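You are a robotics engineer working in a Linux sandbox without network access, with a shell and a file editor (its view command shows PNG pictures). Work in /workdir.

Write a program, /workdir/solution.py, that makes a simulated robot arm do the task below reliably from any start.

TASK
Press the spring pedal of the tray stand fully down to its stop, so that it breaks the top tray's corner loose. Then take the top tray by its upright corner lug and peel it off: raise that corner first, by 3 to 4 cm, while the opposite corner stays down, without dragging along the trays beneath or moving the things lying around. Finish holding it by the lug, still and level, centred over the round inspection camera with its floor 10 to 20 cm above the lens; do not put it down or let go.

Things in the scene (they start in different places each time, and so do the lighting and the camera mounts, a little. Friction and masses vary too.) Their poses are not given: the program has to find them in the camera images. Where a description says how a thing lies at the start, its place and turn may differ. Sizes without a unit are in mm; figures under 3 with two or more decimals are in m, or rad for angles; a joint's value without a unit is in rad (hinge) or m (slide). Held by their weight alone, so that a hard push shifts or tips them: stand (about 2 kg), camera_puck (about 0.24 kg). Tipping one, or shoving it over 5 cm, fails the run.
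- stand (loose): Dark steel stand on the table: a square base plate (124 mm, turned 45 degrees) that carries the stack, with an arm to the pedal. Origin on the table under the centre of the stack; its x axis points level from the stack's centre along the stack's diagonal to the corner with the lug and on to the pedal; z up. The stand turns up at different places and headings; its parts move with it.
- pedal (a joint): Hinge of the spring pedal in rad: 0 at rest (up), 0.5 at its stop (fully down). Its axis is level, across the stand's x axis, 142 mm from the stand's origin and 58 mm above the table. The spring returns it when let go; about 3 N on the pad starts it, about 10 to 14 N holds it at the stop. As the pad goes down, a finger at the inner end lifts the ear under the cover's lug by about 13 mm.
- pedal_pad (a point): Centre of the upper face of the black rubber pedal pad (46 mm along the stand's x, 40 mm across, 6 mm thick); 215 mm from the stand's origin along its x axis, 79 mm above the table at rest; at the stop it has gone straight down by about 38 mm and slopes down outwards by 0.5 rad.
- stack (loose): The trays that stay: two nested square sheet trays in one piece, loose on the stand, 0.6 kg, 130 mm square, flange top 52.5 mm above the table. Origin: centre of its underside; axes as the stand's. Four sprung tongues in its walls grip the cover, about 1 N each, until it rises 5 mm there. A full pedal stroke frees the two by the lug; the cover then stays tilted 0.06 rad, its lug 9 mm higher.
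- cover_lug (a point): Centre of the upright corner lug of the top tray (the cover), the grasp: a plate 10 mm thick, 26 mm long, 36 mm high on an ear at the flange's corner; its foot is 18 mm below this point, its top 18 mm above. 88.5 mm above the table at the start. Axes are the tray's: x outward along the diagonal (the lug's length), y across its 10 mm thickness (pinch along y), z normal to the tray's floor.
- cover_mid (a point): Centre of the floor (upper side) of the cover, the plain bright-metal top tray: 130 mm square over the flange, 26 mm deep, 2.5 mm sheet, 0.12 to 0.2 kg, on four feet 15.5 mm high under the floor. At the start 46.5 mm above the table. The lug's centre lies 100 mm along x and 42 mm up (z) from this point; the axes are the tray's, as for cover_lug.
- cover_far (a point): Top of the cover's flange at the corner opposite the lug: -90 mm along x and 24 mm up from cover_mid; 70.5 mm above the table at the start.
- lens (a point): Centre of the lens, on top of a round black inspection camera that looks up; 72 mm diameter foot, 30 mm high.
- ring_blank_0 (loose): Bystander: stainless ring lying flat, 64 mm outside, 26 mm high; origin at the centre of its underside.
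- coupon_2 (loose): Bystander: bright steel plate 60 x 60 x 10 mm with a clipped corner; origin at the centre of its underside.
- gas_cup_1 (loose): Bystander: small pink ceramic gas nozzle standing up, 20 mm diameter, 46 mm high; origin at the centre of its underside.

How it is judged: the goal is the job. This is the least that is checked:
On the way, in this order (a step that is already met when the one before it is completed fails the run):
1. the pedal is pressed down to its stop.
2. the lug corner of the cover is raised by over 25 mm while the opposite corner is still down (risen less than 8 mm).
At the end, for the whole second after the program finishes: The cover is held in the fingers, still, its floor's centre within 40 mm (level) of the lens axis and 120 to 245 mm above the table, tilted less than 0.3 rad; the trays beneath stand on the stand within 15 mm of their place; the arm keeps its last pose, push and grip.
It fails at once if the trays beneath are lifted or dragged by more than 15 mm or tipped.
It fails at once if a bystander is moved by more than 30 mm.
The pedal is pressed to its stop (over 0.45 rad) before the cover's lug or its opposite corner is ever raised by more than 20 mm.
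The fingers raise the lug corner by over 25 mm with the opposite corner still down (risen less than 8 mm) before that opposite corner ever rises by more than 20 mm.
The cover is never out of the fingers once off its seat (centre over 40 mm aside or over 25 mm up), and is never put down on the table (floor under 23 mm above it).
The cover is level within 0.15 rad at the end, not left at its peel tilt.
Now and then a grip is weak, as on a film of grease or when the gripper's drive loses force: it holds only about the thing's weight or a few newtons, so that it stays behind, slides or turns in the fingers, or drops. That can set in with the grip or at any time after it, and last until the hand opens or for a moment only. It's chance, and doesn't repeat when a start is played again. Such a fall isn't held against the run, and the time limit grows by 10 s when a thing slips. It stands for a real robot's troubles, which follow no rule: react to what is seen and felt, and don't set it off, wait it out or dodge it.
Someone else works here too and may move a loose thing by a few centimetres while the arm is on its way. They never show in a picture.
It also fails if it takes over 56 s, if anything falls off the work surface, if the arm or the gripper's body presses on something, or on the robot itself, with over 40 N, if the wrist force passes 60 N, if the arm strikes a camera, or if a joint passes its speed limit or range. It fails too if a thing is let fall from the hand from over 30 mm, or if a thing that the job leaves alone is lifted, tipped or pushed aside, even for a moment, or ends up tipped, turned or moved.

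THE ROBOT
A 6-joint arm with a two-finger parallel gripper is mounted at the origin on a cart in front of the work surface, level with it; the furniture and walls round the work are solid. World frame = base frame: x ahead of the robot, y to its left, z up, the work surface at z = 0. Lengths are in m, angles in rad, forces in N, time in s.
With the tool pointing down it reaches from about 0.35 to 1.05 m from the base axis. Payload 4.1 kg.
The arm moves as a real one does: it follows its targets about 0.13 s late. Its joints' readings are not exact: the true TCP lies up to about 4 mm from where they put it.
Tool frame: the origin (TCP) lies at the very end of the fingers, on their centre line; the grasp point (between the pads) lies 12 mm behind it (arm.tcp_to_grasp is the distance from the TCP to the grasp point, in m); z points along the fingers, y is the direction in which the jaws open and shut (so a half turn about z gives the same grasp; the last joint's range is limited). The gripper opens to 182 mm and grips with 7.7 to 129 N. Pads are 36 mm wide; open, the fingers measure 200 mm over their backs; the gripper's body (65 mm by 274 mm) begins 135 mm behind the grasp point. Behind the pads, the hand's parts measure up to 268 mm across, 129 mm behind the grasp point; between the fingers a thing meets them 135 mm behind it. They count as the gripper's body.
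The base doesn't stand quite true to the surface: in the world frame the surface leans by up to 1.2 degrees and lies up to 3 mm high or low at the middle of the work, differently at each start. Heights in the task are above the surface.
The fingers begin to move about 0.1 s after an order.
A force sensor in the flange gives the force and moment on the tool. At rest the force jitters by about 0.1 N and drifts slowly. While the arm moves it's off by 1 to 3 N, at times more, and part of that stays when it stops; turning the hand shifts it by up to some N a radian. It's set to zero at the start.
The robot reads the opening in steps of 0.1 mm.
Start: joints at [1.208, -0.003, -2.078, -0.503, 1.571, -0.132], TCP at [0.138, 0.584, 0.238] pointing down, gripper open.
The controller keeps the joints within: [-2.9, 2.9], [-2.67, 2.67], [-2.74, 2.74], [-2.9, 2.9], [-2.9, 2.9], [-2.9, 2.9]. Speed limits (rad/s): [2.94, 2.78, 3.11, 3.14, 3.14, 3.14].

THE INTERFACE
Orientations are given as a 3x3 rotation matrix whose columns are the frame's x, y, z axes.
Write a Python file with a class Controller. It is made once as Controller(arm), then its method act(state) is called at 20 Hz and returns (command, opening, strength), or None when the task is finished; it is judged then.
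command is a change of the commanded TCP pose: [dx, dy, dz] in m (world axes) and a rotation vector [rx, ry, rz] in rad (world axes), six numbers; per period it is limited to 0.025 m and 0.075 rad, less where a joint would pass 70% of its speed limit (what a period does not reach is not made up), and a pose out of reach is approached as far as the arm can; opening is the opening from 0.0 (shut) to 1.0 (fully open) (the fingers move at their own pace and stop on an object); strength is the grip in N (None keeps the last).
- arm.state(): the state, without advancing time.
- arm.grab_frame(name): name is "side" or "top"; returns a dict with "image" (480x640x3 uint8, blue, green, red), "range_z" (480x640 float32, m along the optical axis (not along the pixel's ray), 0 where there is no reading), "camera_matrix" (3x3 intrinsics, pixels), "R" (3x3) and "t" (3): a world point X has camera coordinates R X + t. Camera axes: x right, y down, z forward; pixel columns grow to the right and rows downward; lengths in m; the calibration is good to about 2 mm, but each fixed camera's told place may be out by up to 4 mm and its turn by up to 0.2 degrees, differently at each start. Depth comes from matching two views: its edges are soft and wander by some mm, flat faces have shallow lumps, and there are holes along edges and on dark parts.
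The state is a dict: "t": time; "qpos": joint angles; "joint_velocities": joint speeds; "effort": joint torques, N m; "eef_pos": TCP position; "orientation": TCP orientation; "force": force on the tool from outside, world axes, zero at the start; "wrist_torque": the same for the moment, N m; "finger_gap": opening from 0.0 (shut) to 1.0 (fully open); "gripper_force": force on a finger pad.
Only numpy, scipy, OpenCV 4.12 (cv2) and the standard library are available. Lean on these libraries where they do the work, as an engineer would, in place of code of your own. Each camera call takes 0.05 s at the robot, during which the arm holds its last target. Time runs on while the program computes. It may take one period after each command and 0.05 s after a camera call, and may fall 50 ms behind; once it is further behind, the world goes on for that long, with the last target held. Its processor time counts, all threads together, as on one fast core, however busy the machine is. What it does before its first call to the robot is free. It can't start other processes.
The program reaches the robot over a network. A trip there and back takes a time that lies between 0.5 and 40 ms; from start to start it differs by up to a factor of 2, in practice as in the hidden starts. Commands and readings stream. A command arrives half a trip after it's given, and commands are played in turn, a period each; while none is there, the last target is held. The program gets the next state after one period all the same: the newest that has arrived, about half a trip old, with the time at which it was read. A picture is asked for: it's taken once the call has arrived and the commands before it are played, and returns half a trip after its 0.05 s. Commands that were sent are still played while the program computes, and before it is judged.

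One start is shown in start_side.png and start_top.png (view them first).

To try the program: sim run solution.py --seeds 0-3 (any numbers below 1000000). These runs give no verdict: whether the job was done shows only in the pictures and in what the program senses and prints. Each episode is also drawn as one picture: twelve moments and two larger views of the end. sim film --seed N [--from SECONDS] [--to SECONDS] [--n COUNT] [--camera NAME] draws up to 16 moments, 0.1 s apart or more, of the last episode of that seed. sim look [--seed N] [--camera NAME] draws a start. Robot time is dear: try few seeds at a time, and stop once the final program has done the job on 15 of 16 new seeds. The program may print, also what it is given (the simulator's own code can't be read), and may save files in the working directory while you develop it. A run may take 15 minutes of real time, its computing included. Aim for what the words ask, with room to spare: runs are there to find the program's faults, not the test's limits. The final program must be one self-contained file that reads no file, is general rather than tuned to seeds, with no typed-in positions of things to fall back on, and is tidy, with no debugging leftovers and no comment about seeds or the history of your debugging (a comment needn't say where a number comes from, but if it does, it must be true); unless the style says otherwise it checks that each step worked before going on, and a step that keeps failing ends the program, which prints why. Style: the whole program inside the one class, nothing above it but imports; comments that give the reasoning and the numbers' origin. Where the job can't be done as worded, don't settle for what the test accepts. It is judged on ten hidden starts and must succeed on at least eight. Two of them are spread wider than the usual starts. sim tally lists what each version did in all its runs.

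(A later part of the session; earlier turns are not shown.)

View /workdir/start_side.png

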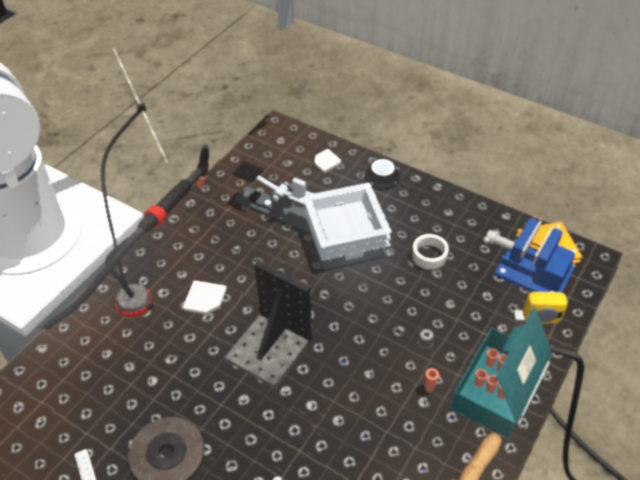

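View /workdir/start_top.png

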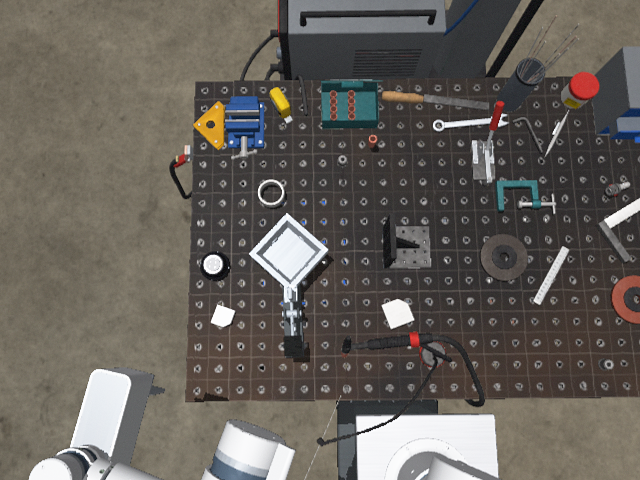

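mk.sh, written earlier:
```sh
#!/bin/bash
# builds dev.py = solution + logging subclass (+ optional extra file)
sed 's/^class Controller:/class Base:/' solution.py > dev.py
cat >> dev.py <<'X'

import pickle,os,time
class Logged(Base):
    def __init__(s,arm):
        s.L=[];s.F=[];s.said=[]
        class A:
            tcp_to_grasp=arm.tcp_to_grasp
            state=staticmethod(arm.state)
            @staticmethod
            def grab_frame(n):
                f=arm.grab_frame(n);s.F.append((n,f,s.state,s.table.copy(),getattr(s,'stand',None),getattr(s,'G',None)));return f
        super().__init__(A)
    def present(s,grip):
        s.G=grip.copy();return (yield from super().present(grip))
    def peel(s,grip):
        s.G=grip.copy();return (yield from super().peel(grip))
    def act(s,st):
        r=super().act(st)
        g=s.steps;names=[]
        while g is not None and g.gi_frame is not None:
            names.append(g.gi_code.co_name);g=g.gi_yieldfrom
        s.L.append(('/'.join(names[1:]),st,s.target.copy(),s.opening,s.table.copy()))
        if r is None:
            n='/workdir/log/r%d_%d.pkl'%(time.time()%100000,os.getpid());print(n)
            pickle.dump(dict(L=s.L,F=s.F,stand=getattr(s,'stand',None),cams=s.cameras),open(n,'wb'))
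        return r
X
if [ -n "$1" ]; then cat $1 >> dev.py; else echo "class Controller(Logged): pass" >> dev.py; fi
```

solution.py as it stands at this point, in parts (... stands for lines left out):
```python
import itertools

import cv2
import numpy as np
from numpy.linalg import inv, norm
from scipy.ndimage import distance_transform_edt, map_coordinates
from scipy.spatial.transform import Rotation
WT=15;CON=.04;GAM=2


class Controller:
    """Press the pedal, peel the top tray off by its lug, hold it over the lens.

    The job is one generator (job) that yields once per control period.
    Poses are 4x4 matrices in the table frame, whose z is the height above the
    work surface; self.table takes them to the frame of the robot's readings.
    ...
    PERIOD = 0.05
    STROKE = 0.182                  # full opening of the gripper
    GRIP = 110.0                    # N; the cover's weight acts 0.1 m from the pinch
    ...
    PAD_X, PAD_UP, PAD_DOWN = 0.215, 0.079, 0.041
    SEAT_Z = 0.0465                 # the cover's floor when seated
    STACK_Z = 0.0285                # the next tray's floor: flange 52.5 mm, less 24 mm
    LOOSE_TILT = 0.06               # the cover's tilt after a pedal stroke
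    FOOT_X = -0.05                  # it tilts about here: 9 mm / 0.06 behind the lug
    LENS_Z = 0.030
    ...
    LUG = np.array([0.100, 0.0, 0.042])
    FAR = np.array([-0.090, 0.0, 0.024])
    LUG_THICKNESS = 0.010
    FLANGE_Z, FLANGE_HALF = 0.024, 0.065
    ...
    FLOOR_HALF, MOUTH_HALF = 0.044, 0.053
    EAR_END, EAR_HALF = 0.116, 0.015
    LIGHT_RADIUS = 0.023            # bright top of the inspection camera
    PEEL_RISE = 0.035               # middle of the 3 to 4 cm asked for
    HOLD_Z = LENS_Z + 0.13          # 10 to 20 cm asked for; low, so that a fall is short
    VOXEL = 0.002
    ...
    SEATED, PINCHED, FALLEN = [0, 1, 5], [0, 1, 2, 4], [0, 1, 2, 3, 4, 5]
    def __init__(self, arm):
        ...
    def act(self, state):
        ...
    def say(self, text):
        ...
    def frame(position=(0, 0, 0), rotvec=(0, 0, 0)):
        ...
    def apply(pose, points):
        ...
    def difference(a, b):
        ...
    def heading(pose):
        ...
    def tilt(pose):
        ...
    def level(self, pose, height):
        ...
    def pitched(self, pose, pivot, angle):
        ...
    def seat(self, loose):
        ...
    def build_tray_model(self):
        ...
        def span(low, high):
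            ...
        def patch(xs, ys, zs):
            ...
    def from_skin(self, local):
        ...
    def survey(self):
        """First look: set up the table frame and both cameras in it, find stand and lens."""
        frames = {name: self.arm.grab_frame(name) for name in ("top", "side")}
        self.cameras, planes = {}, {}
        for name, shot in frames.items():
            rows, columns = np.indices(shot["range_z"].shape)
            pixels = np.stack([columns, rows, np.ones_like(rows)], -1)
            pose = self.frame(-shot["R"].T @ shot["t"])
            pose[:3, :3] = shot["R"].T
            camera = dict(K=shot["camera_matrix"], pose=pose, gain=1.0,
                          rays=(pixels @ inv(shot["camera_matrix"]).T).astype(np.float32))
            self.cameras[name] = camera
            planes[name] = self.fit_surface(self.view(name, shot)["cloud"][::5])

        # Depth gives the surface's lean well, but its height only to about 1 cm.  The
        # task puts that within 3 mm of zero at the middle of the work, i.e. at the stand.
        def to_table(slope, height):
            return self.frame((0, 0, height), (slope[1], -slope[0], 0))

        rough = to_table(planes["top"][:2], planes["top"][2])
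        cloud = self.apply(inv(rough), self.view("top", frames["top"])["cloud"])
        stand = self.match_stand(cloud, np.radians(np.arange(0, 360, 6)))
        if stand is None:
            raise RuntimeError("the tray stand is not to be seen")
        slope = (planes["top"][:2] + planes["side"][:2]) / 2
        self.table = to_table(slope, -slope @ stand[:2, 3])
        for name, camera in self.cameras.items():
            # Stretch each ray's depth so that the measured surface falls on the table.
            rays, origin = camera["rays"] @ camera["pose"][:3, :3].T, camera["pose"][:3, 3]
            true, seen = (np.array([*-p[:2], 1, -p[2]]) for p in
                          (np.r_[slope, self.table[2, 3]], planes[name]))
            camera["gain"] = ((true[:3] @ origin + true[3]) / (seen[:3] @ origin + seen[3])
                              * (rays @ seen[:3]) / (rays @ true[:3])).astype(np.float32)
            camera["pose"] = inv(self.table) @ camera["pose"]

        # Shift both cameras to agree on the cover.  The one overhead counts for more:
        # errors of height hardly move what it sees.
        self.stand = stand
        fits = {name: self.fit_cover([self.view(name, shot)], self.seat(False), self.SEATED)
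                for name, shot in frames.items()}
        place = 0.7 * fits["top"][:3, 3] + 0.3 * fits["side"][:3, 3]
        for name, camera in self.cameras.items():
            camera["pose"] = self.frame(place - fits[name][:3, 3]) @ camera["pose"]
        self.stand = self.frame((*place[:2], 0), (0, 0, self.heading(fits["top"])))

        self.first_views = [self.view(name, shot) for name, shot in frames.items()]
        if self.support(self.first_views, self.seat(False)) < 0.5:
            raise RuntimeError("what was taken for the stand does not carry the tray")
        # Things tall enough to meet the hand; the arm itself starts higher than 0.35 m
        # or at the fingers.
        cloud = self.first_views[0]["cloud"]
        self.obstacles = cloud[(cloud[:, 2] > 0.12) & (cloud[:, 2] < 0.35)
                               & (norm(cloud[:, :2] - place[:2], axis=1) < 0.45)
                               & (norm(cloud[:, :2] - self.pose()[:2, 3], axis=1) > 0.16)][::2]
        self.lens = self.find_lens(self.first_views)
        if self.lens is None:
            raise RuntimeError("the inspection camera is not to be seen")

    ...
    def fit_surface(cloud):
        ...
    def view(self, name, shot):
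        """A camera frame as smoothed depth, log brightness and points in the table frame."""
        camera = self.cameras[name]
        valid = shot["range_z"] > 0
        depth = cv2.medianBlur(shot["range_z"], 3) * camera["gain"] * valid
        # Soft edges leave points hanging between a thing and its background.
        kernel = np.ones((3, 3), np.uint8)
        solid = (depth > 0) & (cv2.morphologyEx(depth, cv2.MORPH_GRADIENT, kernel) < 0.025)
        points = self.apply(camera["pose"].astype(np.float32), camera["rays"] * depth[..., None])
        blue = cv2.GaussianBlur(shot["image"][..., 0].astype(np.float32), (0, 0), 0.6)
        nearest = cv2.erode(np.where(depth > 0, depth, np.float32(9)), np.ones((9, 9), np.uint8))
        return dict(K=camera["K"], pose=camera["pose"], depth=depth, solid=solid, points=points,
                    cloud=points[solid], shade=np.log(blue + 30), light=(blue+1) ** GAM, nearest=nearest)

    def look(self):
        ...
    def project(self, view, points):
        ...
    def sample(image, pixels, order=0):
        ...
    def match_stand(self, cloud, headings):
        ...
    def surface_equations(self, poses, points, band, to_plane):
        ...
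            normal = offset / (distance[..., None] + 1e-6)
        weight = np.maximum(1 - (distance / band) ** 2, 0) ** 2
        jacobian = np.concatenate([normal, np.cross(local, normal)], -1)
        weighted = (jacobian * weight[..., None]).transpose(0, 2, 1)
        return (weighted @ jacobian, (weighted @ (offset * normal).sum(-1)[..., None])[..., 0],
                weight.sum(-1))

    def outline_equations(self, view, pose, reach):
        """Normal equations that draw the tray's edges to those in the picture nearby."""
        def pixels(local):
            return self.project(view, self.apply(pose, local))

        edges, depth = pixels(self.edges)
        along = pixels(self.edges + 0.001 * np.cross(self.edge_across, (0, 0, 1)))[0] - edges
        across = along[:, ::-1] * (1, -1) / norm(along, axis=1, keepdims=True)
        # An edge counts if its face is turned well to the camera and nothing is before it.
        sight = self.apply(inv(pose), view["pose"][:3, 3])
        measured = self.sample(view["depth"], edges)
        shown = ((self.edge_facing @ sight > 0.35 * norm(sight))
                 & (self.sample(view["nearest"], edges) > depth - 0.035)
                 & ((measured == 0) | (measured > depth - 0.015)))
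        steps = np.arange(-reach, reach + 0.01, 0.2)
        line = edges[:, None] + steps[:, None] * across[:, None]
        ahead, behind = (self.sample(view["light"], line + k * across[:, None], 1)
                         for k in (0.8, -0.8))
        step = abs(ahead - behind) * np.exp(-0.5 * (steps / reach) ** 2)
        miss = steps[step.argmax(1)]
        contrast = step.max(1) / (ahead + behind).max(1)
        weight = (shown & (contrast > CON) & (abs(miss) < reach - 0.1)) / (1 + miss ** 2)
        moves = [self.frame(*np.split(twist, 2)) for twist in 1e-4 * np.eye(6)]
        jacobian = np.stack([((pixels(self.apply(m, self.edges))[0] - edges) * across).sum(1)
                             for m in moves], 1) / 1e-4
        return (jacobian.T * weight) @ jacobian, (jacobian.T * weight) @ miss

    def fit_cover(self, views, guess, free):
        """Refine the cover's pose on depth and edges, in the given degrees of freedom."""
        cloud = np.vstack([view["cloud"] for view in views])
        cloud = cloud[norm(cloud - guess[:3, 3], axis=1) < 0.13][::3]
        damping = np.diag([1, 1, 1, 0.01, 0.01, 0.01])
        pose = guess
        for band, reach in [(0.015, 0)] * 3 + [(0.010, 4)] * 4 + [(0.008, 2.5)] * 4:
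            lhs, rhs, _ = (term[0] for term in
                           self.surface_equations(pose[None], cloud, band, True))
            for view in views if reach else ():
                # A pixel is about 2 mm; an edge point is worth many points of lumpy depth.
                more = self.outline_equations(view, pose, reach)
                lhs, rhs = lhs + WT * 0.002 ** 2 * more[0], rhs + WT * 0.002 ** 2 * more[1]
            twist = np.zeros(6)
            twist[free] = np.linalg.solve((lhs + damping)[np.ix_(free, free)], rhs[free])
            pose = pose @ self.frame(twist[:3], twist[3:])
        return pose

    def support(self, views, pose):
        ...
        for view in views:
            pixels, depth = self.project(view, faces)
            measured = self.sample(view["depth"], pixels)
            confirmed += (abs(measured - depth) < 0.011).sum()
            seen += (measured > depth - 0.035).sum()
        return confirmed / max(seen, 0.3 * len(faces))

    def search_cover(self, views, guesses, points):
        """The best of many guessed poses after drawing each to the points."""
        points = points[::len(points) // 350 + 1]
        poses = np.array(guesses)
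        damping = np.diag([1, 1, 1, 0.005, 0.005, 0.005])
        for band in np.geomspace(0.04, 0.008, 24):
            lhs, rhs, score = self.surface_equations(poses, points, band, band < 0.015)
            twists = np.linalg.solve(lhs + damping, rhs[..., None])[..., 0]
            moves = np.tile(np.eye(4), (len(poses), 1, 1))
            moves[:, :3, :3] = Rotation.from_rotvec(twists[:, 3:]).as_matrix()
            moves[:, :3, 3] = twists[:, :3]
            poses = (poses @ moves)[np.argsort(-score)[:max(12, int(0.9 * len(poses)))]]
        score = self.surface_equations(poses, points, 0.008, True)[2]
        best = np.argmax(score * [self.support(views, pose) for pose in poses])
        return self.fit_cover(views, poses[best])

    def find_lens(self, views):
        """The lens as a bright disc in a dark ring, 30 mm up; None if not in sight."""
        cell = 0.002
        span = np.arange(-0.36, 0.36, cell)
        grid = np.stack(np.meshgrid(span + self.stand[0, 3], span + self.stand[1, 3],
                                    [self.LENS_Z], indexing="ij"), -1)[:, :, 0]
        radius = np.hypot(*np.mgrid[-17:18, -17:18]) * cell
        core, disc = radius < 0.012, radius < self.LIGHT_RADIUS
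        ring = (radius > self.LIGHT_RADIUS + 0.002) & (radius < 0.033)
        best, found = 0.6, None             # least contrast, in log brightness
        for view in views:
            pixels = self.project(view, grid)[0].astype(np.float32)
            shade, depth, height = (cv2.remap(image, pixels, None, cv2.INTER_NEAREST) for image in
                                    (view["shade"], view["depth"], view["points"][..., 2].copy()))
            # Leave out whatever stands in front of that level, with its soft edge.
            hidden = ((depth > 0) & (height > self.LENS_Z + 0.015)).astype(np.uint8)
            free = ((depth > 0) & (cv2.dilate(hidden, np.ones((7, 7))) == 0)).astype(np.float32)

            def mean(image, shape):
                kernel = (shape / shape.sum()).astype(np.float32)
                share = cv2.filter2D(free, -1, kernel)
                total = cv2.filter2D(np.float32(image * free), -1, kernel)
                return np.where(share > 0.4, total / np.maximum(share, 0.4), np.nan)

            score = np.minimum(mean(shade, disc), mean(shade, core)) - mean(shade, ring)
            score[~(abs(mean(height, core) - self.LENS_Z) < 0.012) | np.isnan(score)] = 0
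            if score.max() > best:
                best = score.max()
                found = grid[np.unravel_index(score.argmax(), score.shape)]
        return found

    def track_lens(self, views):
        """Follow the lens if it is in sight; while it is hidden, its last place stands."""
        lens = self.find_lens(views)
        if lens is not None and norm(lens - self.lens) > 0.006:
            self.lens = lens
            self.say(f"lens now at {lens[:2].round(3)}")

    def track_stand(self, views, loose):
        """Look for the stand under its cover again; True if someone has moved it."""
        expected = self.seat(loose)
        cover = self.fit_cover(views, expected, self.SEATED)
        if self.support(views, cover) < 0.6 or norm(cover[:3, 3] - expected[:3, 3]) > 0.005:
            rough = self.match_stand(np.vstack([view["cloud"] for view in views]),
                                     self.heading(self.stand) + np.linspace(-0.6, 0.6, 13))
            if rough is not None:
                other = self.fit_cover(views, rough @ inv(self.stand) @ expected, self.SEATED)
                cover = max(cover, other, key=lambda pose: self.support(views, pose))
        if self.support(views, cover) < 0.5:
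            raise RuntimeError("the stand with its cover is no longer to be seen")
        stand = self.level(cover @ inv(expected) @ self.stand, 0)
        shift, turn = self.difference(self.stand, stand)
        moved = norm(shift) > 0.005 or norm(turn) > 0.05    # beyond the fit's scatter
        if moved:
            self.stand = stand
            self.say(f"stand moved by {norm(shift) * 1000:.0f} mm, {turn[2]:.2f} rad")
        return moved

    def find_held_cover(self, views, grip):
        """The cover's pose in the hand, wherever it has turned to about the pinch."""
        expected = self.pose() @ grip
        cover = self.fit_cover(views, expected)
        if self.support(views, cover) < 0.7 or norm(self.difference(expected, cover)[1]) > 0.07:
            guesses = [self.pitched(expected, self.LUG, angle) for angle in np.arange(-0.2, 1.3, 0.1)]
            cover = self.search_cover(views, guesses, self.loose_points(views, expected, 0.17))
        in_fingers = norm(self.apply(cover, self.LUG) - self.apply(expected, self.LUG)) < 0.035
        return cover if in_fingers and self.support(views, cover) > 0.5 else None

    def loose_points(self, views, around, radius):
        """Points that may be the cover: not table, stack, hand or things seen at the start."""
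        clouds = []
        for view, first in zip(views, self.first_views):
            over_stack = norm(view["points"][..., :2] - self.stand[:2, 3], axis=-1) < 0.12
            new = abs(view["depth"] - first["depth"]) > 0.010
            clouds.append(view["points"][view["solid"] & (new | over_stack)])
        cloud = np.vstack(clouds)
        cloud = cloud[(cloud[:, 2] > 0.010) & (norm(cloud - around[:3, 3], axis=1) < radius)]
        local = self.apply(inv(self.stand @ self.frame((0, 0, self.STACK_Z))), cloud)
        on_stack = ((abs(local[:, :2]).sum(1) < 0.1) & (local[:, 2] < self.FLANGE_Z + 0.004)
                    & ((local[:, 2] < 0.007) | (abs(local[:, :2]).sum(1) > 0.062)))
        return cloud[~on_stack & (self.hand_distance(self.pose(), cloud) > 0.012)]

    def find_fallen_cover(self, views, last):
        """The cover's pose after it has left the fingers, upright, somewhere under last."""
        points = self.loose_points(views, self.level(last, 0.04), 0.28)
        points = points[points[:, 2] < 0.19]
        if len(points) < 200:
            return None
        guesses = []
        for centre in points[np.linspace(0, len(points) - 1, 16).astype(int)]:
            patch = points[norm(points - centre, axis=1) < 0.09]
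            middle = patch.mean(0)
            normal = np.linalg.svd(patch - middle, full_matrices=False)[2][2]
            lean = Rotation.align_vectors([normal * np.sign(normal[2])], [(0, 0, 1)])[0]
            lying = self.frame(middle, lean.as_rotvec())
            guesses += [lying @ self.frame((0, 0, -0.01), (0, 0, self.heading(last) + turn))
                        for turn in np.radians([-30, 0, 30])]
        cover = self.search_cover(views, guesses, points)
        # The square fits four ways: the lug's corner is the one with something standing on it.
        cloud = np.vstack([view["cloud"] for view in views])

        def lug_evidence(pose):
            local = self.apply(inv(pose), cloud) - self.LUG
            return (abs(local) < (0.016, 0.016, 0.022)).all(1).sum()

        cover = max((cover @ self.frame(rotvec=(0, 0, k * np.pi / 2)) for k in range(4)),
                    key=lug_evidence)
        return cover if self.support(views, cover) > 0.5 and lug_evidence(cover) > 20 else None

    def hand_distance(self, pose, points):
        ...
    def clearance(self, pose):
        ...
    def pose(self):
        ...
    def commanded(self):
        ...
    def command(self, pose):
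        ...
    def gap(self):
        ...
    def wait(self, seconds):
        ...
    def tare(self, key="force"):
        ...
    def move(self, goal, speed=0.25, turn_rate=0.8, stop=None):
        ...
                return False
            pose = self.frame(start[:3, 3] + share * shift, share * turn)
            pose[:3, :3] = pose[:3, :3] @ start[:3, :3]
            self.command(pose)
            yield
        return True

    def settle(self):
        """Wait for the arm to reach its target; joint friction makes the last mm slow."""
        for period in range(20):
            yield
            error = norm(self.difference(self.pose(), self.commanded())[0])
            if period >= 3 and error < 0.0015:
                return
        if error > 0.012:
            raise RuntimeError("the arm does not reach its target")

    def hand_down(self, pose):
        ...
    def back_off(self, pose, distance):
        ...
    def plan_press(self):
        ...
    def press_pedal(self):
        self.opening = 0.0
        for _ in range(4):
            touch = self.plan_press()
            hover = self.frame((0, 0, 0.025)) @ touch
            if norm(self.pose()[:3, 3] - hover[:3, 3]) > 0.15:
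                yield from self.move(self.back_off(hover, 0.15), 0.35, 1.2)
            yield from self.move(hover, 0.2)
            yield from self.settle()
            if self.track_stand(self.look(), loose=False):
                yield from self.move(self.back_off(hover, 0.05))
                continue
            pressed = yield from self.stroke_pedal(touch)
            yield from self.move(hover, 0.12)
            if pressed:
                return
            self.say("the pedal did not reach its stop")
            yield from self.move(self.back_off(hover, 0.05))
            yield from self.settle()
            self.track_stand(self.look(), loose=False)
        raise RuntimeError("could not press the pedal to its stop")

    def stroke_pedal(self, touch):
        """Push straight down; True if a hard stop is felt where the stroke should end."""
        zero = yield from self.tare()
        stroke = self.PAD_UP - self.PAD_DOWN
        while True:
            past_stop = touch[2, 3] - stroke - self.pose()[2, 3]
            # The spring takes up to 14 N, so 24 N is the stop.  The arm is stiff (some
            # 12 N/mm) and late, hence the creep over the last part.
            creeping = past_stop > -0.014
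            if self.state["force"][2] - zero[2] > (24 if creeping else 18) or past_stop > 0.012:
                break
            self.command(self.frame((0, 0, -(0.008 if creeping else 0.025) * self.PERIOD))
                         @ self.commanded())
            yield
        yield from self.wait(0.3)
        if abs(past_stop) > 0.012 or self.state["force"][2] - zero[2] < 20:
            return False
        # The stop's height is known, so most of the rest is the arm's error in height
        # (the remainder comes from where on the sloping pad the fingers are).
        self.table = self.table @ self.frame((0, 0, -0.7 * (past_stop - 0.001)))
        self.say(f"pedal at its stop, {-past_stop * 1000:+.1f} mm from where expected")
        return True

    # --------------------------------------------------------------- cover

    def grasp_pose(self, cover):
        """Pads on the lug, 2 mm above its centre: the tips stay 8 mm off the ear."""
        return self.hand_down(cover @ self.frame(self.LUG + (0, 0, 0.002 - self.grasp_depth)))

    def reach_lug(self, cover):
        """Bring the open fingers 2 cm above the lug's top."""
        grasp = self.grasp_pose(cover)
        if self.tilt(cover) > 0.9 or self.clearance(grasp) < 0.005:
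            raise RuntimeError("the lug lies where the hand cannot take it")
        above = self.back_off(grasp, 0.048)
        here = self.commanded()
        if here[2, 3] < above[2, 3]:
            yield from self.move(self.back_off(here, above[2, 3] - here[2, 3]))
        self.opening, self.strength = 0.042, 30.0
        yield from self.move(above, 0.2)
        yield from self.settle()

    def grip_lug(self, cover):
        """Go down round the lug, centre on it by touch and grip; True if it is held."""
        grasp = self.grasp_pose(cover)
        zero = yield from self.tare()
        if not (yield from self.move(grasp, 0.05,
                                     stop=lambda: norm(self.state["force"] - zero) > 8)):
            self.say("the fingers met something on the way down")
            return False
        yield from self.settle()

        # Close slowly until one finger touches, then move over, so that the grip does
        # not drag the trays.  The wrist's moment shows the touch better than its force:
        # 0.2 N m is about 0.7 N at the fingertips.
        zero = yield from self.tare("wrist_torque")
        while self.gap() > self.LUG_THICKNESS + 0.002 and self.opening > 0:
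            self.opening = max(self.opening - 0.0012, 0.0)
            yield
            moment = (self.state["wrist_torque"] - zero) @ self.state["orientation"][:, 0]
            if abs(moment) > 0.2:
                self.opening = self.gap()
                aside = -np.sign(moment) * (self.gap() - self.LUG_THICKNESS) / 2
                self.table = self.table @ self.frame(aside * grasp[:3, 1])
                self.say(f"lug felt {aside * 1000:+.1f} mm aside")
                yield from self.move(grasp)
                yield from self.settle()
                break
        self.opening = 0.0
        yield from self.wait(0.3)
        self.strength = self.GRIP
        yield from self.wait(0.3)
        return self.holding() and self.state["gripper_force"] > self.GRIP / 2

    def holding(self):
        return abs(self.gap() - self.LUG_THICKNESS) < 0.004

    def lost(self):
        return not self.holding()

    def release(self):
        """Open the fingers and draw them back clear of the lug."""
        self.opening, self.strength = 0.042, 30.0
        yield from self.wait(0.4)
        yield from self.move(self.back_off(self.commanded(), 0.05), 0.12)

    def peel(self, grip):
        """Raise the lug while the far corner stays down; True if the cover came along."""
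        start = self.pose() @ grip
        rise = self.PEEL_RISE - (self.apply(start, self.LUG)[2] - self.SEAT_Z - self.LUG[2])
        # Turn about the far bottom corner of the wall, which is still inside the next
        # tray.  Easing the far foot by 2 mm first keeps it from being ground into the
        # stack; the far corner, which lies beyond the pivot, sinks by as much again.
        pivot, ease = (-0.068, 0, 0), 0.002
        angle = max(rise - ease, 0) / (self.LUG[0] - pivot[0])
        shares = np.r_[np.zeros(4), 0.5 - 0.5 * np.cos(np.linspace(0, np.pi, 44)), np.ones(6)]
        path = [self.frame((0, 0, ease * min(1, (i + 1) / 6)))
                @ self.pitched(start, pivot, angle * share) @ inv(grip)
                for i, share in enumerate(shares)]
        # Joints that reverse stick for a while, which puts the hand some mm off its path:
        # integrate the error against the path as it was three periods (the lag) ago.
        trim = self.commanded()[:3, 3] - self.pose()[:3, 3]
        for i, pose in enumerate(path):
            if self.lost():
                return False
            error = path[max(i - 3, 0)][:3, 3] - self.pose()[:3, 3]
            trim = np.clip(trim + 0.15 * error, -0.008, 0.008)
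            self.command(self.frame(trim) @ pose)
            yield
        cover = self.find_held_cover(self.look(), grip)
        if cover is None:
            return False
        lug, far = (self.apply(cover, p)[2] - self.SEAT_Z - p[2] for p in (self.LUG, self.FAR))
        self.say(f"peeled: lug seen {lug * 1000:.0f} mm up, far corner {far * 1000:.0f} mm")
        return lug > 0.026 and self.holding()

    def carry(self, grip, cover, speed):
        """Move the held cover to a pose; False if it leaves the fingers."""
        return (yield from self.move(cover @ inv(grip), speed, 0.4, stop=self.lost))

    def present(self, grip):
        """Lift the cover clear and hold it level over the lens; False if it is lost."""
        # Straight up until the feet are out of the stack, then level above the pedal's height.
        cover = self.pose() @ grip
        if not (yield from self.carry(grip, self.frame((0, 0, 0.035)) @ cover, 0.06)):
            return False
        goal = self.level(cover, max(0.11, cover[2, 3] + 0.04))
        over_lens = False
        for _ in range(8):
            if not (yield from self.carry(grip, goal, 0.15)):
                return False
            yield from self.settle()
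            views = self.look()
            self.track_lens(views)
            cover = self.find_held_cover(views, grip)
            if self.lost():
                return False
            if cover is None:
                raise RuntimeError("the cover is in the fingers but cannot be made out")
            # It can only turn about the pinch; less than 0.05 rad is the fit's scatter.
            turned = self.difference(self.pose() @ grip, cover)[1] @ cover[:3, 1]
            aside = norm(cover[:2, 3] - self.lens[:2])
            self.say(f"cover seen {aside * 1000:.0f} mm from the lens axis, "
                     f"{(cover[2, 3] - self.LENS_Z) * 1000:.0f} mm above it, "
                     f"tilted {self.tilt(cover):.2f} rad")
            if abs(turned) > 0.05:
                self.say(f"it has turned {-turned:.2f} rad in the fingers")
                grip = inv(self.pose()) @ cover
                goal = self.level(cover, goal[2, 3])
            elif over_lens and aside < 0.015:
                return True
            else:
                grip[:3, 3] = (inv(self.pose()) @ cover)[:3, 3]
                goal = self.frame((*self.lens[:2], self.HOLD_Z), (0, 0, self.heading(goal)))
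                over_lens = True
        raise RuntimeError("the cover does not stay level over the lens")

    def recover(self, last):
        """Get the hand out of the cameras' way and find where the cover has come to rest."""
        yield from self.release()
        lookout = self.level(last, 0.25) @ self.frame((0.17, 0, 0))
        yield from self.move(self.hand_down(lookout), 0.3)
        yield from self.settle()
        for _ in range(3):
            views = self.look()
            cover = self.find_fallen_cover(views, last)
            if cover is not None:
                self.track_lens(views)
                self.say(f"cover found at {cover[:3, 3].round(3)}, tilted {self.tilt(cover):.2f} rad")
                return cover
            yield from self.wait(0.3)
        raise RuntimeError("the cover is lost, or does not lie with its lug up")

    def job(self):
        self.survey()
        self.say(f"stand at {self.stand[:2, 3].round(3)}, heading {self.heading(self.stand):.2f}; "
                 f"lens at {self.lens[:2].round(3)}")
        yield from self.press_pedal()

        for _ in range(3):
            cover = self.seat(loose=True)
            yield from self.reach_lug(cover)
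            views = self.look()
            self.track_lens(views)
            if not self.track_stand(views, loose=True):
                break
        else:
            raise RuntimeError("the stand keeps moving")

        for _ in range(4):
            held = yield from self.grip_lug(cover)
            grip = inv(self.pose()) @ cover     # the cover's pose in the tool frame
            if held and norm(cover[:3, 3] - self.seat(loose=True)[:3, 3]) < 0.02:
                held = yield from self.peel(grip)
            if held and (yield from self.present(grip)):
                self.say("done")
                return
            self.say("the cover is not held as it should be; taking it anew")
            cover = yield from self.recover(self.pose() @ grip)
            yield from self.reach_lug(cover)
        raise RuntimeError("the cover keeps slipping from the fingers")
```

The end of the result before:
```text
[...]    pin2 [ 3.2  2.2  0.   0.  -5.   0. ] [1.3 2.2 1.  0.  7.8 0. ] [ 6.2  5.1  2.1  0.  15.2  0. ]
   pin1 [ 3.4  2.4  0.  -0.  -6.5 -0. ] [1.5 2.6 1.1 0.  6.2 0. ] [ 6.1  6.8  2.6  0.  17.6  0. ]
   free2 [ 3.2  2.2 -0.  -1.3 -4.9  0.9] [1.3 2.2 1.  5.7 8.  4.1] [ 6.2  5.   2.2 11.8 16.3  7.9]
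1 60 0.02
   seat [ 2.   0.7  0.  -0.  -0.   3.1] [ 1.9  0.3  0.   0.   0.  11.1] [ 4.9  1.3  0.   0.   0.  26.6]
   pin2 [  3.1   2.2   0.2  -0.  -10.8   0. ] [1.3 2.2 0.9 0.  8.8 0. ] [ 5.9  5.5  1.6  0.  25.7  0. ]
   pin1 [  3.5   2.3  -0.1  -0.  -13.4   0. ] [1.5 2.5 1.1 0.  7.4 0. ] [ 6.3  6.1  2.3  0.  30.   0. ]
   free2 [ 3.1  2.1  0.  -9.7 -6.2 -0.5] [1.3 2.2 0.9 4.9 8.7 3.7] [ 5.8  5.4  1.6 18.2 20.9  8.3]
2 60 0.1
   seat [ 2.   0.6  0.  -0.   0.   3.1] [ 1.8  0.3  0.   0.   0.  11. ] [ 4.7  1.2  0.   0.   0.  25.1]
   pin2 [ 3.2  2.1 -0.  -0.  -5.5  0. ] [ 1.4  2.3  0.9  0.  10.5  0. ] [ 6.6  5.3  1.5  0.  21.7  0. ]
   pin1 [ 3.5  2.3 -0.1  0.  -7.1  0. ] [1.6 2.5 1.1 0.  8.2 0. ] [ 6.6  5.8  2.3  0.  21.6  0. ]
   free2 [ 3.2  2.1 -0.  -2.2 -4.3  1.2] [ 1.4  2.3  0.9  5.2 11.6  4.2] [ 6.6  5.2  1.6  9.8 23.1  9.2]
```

```bash
cd /workdir; python3 - <<'E'
s=open('solution.py').read()
def R(a,b,n=1):
    global s
    assert s.count(a)>=1,a
    s=s.replace(a,b)
def between(a,b,new):
    global s
    i=s.index(a);j=s.index(b,i) if b else len(s);s=s[:i]+new+s[j:]
R('\nWT=15;CON=.04;GAM=2\n','\n')
R('''                # A pixel is about 2 mm; an edge point is worth many points of lumpy depth.
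                more = self.outline_equations(view, pose, reach)
                lhs, rhs = lhs + WT * 0.002 ** 2 * more[0], rhs + WT * 0.002 ** 2 * more[1]
''','''                # Depth is lumpy and serves for range; edges give the angles.  So an edge
                # point (in pixels of about 2 mm) counts as 100 depth points.
                more = [100 * 0.002 ** 2 * term for term in self.edge_equations(view, pose, reach)]
                lhs, rhs = lhs + more[0], rhs + more[1]
''')
R('def outline_equations','def edge_equations')
R('contrast > CON','contrast > 0.05')
R('''        blue = cv2''','''        # Blue parts bare metal best from the brown table and floor; squared, it is about
        # linear in light, so that a blurred edge stays where it is.
        blue = cv2''')
R('''cloud=points[solid], shade=np.log(blue + 30), light=(blue+1) ** GAM, nearest=nearest)''',
'''cloud=points[solid], nearest=nearest, light=(blue + 1) ** 2,
                    shade=np.log(blue + 30))''')
R('smoothed depth, log brightness and','smoothed depth, brightness and')
R('''    def search_cover(self, views, guesses, points):''','''    def search_cover(self, views, guesses, points, free):''')
R('''            twists = np.linalg.solve(lhs + damping, rhs[..., None])[..., 0]
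''','''            twists = np.zeros((len(poses), 6))
            twists[:, free] = np.linalg.solve((lhs + damping)[:, free][:, :, free],
                                              rhs[:, free, None])[..., 0]
''')
R('return self.fit_cover(views, poses[best])','return self.fit_cover(views, poses[best], free)')
R('self.search_cover(views, guesses, points)','self.search_cover(views, guesses, points, self.FALLEN)')
R('def find_lens(self, views):','def find_lens(self, views, around, reach):')
R('''np.arange(-0.36, 0.36, cell)''','np.arange(-reach, reach, cell)')
R('span + self.stand[0, 3], span + self.stand[1, 3],\n                                    [self.LENS_Z], indexing="ij"), -1)[:, :, 0]','span + around[0], span + around[1], [self.LENS_Z]), -1)[:, :, 0]')
R('self.find_lens(self.first_views)','self.find_lens(self.first_views, place, 0.42)')
R('self.find_lens(views)','self.find_lens(views, self.lens, 0.14)')
between('    def track_stand','    def loose_points','''    def track_stand(self, views, loose):
        """Find the seated cover again, as someone may have moved the stand; its pose."""
        expected = self.seat(loose)

        def moved(pose):                    # by more than the cover's play in the stack
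            shift, turn = self.difference(expected, pose)
            return norm(shift) > 0.006 or norm(turn) > 0.05

        cover = self.fit_cover(views, expected, self.SEATED)
        if moved(cover) or self.support(views, cover) < 0.65:
            rough = self.match_stand(np.vstack([view["cloud"] for view in views]),
                                     self.heading(self.stand) + np.linspace(-0.6, 0.6, 13))
            if rough is not None:
                other = self.fit_cover(views, rough @ inv(self.stand) @ expected, self.SEATED)
                cover = max(cover, other, key=lambda pose: self.support(views, pose))
        if self.support(views, cover) < 0.5:
            raise RuntimeError("the stand with its cover is no longer to be seen")
        if moved(cover):
            self.stand = self.level(cover @ inv(expected) @ self.stand, 0)
            self.say(f"stand now at {self.stand[:2, 3].round(3)}")
        return cover

    def find_held_cover(self, views, grip):
        """The cover's pose in the hand, however it has slid and turned between the pads."""
        expected = self.pose() @ grip
        cover = self.fit_cover(views, expected, self.PINCHED)
        if self.support(views, cover) < 0.65 or norm(self.difference(expected, cover)[1]) > 0.04:
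            guesses = [self.pitched(expected, self.LUG, a) for a in np.arange(-0.4, 1.5, 0.1)]
            points = self.loose_points(views, expected, 0.17)
            other = self.search_cover(views, guesses, points, self.PINCHED)
            cover = max(cover, other, key=lambda pose: self.support(views, pose))
        in_fingers = norm(self.apply(cover, self.LUG) - self.apply(expected, self.LUG)) < 0.035
        return cover if in_fingers and self.support(views, cover) > 0.45 else None

''')
R('''            if self.track_stand(self.look(), loose=False):
                yield from self.move(self.back_off(hover, 0.05))
''','''            planned_for = self.stand
            self.track_stand(self.look(), loose=False)
            if self.stand is not planned_for:
                yield from self.move(self.back_off(hover, 0.05))
''')
between('    def reach_lug','    def grip_lug','''    def reach_lug(self, cover):
        """Bring the open fingers 2 cm above the lug's top."""
        grasp = self.grasp_pose(cover)
        if self.tilt(cover) > 0.9 or self.clearance(grasp) < 0.005:
            raise RuntimeError("the lug lies where the hand cannot take it")
        # The hand starts tipped back a little, so that on the way down its joints turn
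        # as they will in the peel, and do not stick on reversing with the cover held.
        above = self.grasp_pose(self.pitched(cover @ self.frame((0, 0, 0.048)), self.LUG, -0.09))
        here = self.commanded()
        if here[2, 3] < above[2, 3] - 0.01:
            yield from self.move(self.back_off(here, above[2, 3] - here[2, 3]))
        self.opening, self.strength = 0.042, 30.0
        if here[2, 3] > above[2, 3] + 0.1:
            yield from self.move(self.back_off(above, 0.07), 0.3)
        yield from self.move(above, 0.2)
        yield from self.settle()

''')
R('''        zero = yield from self.tare()
        if not (yield from self.move(grasp, 0.05,
                                     stop=lambda: norm(self.state["force"] - zero) > 8)):
''','''        if not (yield from self.feel_way(grasp)):
''')
R('''    def settle(self):''','''    def feel_way(self, goal):
        """Move slowly; False if 8 N, well over the sensor's error in motion, stops it."""
        zero = yield from self.tare()
        arrived = yield from self.move(goal, 0.05, 0.3,
                                       stop=lambda: norm(self.state["force"] - zero) > 8)
        if not arrived:
            self.command(self.pose())
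        return arrived

    def settle(self):''')
R('''        return self.holding() and self.state["gripper_force"] > self.GRIP / 2

    def holding(self):
        return abs(self.gap() - self.LUG_THICKNESS) < 0.004

    def lost(self):
        return not self.holding()
''','''        return self.firm()

    def lost(self):
        """The lug is not between the pads."""
        return abs(self.gap() - self.LUG_THICKNESS) > 0.004

    def firm(self):
        return not self.lost() and self.state["gripper_force"] > self.GRIP / 2
''')
between('    def peel(','XXXX' and None,'''    def peel(self, grip):
        """Raise the lug while the far corner stays down; True if the cover came along."""
        start = self.pose() @ grip
        rise = self.PEEL_RISE - (self.apply(start, self.LUG)[2] - self.SEAT_Z - self.LUG[2])
        # Easing the far foot by 2 mm keeps it from being ground into the stack; the far
        # corner, which lies beyond the pivot, sinks by as much again.
        ease = 0.002
        angle = max(rise - ease, 0) / (self.LUG[0] - self.PIVOT[0])
        shares = np.r_[np.zeros(4), 0.5 - 0.5 * np.cos(np.linspace(0, np.pi, 44)), np.ones(6)]
        path = [self.frame((0, 0, ease * min(1, (i + 1) / 6)))
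                @ self.pitched(start, self.PIVOT, angle * share) @ inv(grip)
                for i, share in enumerate(shares)]
        # Joints that reverse stick for a while, which puts the hand some mm off its path:
        # integrate the error against the path as it was three periods (the lag) ago.
        trim = self.commanded()[:3, 3] - self.pose()[:3, 3]
        for i, pose in enumerate(path):
            if self.lost():
                return False
            error = path[max(i - 3, 0)][:3, 3] - self.pose()[:3, 3]
            trim = np.clip(trim + 0.15 * error, -0.008, 0.008)
            self.command(self.frame(trim) @ pose)
            yield
        cover = yield from self.check_cover(grip)
        if cover is not None:
            lug, far = (self.apply(cover, p)[2] - self.SEAT_Z - p[2] for p in (self.LUG, self.FAR))
            self.say(f"peel: lug seen {lug * 1000:.0f} mm up, far corner {far * 1000:.0f} mm")
            if lug > 0.029 and far < 0.008 and self.firm():
                return True
        if not self.lost():
            yield from self.feel_way(path[0])
        return False

    def check_cover(self, grip):
        """Look at the held cover; its pose, or None if it is gone or not made out."""
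        for _ in range(2):
            cover = self.find_held_cover(self.look(), grip)
            yield                           # for a reading of the fingers newer than the look
            if self.lost():
                return None
            if cover is not None:
                return cover
        return None

    def carry(self, grip, cover, speed=0.15):
        """Move the held cover to a pose; stops short if it leaves the fingers."""
        if self.clearance(cover @ inv(grip)) < 0.005:
            raise RuntimeError("no room for the hand where the cover has to go")
        yield from self.move(cover @ inv(grip), speed, 0.4, stop=self.lost)

    def present(self, grip):
        """Lift the cover clear and hold it level over the lens; False if it is not held."""
        # Straight up until the feet are out of the stack, then level with the feet
        # above the pedal, the highest thing on the way.
        cover = self.pose() @ grip
        yield from self.carry(grip, self.frame((0, 0, 0.035)) @ cover, 0.06)
        goal = self.level(cover, max(0.11, cover[2, 3] + 0.04))
        slips = 0
        for _ in range(7):
            yield from self.carry(grip, goal)
            if self.lost():
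                return False
            yield from self.settle()
            self.track_lens(self.look())
            cover = yield from self.check_cover(grip)
            if self.lost():
                return False
            if cover is None:
                raise RuntimeError("the cover is in the fingers but cannot be made out")
            aside, height = norm(cover[:2, 3] - self.lens[:2]), cover[2, 3] - self.LENS_Z
            self.say(f"cover seen {aside * 1000:.0f} mm from the lens axis, "
                     f"{height * 1000:.0f} mm above it, tilted {self.tilt(cover):.2f} rad")
            turned = norm(self.difference(self.pose() @ grip, cover)[1])
            grip = inv(self.pose()) @ cover
            if turned > 0.05:               # the fit's scatter is about 0.01 rad
                # A grip that has caught again serves on, with the hand tilted to suit.
                # One that keeps giving way has to be taken anew.
                self.say(f"it has turned {turned:.2f} rad in the fingers")
                slips += 1
                if slips == 2:
                    yield from self.put_back(grip)
                    return False
                goal = self.level(cover, goal[2, 3])
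            elif aside < 0.015 and abs(cover[2, 3] - self.HOLD_Z) < 0.015 and self.tilt(cover) < 0.07:
                return True
            else:
                goal = self.frame((*self.lens[:2], self.HOLD_Z), (0, 0, self.heading(goal)))
        raise RuntimeError("the cover does not come to rest level over the lens")

    def put_back(self, grip):
        """Set the cover back into the stack, the one place where it may be let go."""
        seat = self.seat(loose=True)
        tipped = self.pitched(seat, self.PIVOT, 0.1)
        cover = self.pose() @ grip
        # High enough for the far corner to clear the stack even if it droops further.
        over = self.frame((0, 0, 0.08)) @ tipped
        yield from self.carry(grip, self.frame((0, 0, max(over[2, 3] - cover[2, 3], 0))) @ cover)
        yield from self.carry(grip, over)
        for goal in (self.frame((0, 0, 0.04)) @ tipped, tipped, seat):
            yield from self.settle()
            cover = yield from self.check_cover(grip)
            if self.lost():
                return
            if cover is not None:
                grip = inv(self.pose()) @ cover
            if not (yield from self.feel_way(goal @ inv(grip))):
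                return

    def recover(self, last, lifted):
        """Get the hand out of the cameras' way and find where the cover has come to rest."""
        yield from self.release()
        lookout = self.level(last, 0.28) @ self.frame((0.17, 0, 0))
        yield from self.move(self.hand_down(lookout), 0.3)
        yield from self.settle()
        for _ in range(3):
            views = self.look()
            if not lifted:
                self.track_stand(views, loose=True)
            cover = self.find_fallen_cover(views, last)
            if cover is not None:
                self.say(f"cover found at {cover[:3, 3].round(3)}, "
                         f"tilted {self.tilt(cover):.2f} rad")
                return cover
            yield
        raise RuntimeError("the cover is lost, or does not lie with its lug up")

    def job(self):
        self.survey()
        self.say(f"stand at {self.stand[:2, 3].round(3)}, heading {self.heading(self.stand):.2f}; "
                 f"lens at {self.lens[:2].round(3)}")
        yield from self.press_pedal()

        for _ in range(3):
            planned_for = self.stand
            yield from self.reach_lug(self.seat(loose=True))
            views = self.look()
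            self.track_lens(views)
            cover = self.track_stand(views, loose=True)
            if self.stand is planned_for:
                break
        else:
            raise RuntimeError("the stand keeps moving")

        lifted = False
        for _ in range(4):
            held = yield from self.grip_lug(cover)
            grip = inv(self.pose()) @ cover     # the cover's pose in the tool frame
            # Back in the stack, the tongues may grip it again: it is peeled every time.
            seated = norm(cover[:3, 3] - self.seat(loose=True)[:3, 3]) < 0.012
            if held and (seated or not lifted):
                held = yield from self.peel(grip)
            if held:
                lifted = True
                if (yield from self.present(grip)):
                    self.say("done")
                    return
            self.say("the cover is not held as it should be; taking it anew")
            cover = yield from self.recover(self.pose() @ grip, lifted)
            yield from self.reach_lug(cover)
        raise RuntimeError("the cover keeps slipping from the fingers")
''')
R('''    HOLD_Z =''','''    PIVOT = (-0.068, 0, 0)          # far bottom corner of the wall, inside the next tray
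    HOLD_Z =''')
R('''        points = points[::len(points) // 350 + 1]
''','''        points = points[::len(points) // 350 + 1]
''')
open('solution.py','w').write(s)
E
./mk.sh; sim run dev.py --seeds 5-12
```

```text
seed 5: ran (41.96 s, 2.43 s of it while the program computed)
  peaks (forces smoothed over 0.04 s; joint_speed as a share of its limit): {'wrist_N': 31.28, 'joint_speed': 0.53}
  printed:
      0.0 s  stand at [0.527 0.247], heading 2.85; lens at [0.507 0.381]
      9.9 s  pedal at its stop, -4.6 mm from where expected
     20.2 s  lug felt -2.0 mm aside
     22.1 s  the cover is not held as it should be; taking it anew
     24.3 s  cover found at [0.524 0.248 0.049], tilted 0.08 rad
     33.8 s  peel: lug seen 33 mm up, far corner -10 mm
     36.6 s  cover seen 129 mm from the lens axis, 50 mm above it, tilted 0.31 rad
     36.6 s  it has turned 0.32 rad in the fingers
     38.6 s  cover seen 128 mm from the lens axis, 82 mm above it, tilted 0.01 rad
     40.6 s  cover seen 1 mm from the lens axis, 131 mm above it, tilted 0.01 rad
     40.6 s  done
    /workdir/log/r18112_1448.pkl
seed 6: ran (26.61 s, 2.22 s of it while the program computed)
  peaks (forces smoothed over 0.04 s; joint_speed as a share of its limit): {'wrist_N': 33.12, 'joint_speed': 0.23}
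  printed:
      0.0 s  stand at [0.624 0.224], heading 2.92; lens at [0.448 0.362]
      9.5 s  pedal at its stop, +1.7 mm from where expected
     19.5 s  peel: lug seen 35 mm up, far corner -5 mm
     22.3 s  cover seen 223 mm from the lens axis, 81 mm above it, tilted 0.01 rad
     25.3 s  cover seen 1 mm from the lens axis, 128 mm above it, tilted 0.01 rad
     25.3 s  done
    /workdir/log/r18081_1450.pkl
seed 7: ran (30.18 s, 2.02 s of it while the program computed)
  peaks (forces smoothed over 0.04 s; joint_speed as a share of its limit): {'wrist_N': 34.6, 'joint_speed': 0.52}
  printed:
      0.0 s  stand at [0.54  0.264], heading 2.81; lens at [0.484 0.474]
      9.4 s  pedal at its stop, -0.7 mm from where expected
     23.2 s  peel: lug seen 33 mm up, far corner -4 mm
     25.9 s  cover seen 217 mm from the lens axis, 81 mm above it, tilted 0.01 rad
     28.9 s  cover seen 0 mm from the lens axis, 131 mm above it, tilted 0.00 rad
     28.9 s  done
    /workdir/log/r18087_1451.pkl
seed 8: ran (36.86 s, 2.77 s of it while the program computed)
  peaks (forces smoothed over 0.04 s; joint_speed as a share of its limit): {'wrist_N': 37.42, 'joint_speed': 0.28}; upsets: ['camera_puck was moved 16 mm at 14.1 s']
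  printed:
      0.0 s  stand at [0.587 0.247], heading -3.05; lens at [0.533 0.383]
     10.0 s  pedal at its stop, -2.8 mm from where expected
     17.3 s  the cover is not held as it should be; taking it anew
     19.6 s  cover found at [0.585 0.246 0.051], tilted 0.07 rad
     29.6 s  peel: lug seen 33 mm up, far corner -2 mm
     32.3 s  cover seen 150 mm from the lens axis, 81 mm above it, tilted 0.00 rad
     34.2 s  lens now at [0.541 0.397]
     34.5 s  cover seen 16 mm from the lens axis, 130 mm above it, tilted 0.00 rad
     35.5 s  cover seen 1 mm from the lens axis, 131 mm above it, tilted 0.00 rad
     35.5 s  done
    /workdir/log/r18102_1453.pkl
seed 9: ran (35.65 s, 2.38 s of it while the program computed)
  peaks (forces smoothed over 0.04 s; joint_speed as a share of its limit): {'wrist_N': 35.23, 'joint_speed': 0.28}; upsets: ['camera_puck was moved 22 mm at 7.3 s']
  printed:
      0.0 s  stand at [0.58  0.234], heading -3.06; lens at [0.496 0.338]
     10.0 s  pedal at its stop, -2.7 mm from where expected
     12.9 s  lens now at [0.472 0.332]
     17.4 s  the cover is not held as it should be; taking it anew
     19.6 s  cover found at [0.578 0.234 0.05 ], tilted 0.07 rad
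     29.3 s  peel: lug seen 35 mm up, far corner -3 mm
     31.6 s  lens now at [0.468 0.324]
     31.9 s  cover seen 143 mm from the lens axis, 81 mm above it, tilted 0.00 rad
     34.0 s  lens now at [0.478 0.328]
     34.3 s  cover seen 11 mm from the lens axis, 130 mm above it, tilted 0.01 rad
     34.3 s  done
    /workdir/log/r18144_1488.pkl
seed 10: ran (26.01 s, 1.38 s of it while the program computed)
  peaks (forces smoothed over 0.04 s; joint_speed as a share of its limit): {'wrist_N': 30.57, 'joint_speed': 0.23}
  printed:
      0.0 s  stand at [0.619 0.212], heading 2.75; lens at [0.517 0.374]
      9.3 s  pedal at its stop, -3.0 mm from where expected
     19.2 s  peel: lug seen 33 mm up, far corner -7 mm
     21.9 s  cover seen 190 mm from the lens axis, 81 mm above it, tilted 0.01 rad
     24.7 s  cover seen 1 mm from the lens axis, 131 mm above it, tilted 0.01 rad
     24.7 s  done
    /workdir/log/r18136_1497.pkl
seed 11: ran (27.85 s, 2.08 s of it while the program computed)
  peaks (forces smoothed over 0.04 s; joint_speed as a share of its limit): {'wrist_N': 32.61, 'joint_speed': 0.24}
  printed:
      0.0 s  stand at [0.559 0.283], heading 2.66; lens at [0.487 0.475]
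     11.0 s  pedal at its stop, -6.0 mm from where expected
     21.1 s  peel: lug seen 33 mm up, far corner -3 mm
     23.6 s  cover seen 207 mm from the lens axis, 82 mm above it, tilted 0.01 rad
     26.5 s  cover seen 2 mm from the lens axis, 131 mm above it, tilted 0.00 rad
     26.5 s  done
    /workdir/log/r18153_1512.pkl
seed 12: ran (26.47 s, 1.81 s of it while the program computed)
  peaks (forces smoothed over 0.04 s; joint_speed as a share of its limit): {'wrist_N': 31.89, 'joint_speed': 0.25}
  printed:
      0.0 s  stand at [0.527 0.321], heading 2.77; lens at [0.491 0.497]
     10.1 s  pedal at its stop, -1.6 mm from where expected
     20.1 s  peel: lug seen 34 mm up, far corner -4 mm
     22.6 s  cover seen 179 mm from the lens axis, 81 mm above it, tilted 0.01 rad
     25.2 s  cover seen 1 mm from the lens axis, 131 mm above it, tilted 0.00 rad
     25.2 s  done
    /workdir/log/r18164_1521.pkl
seed 5 drawn, picture: /workdir/pics/film_29_5.png
seed 6 drawn, picture: /workdir/pics/film_29_6.png
seed 7 drawn, picture: /workdir/pics/film_29_7.png
seed 8 drawn, picture: /workdir/pics/film_29_8.png
seed 9 drawn, picture: /workdir/pics/film_29_9.png
seed 10 drawn, picture: /workdir/pics/film_29_10.png
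seed 11 drawn, picture: /workdir/pics/film_29_11.png
seed 12 drawn, picture: /workdir/pics/film_29_12.png
8 run
```

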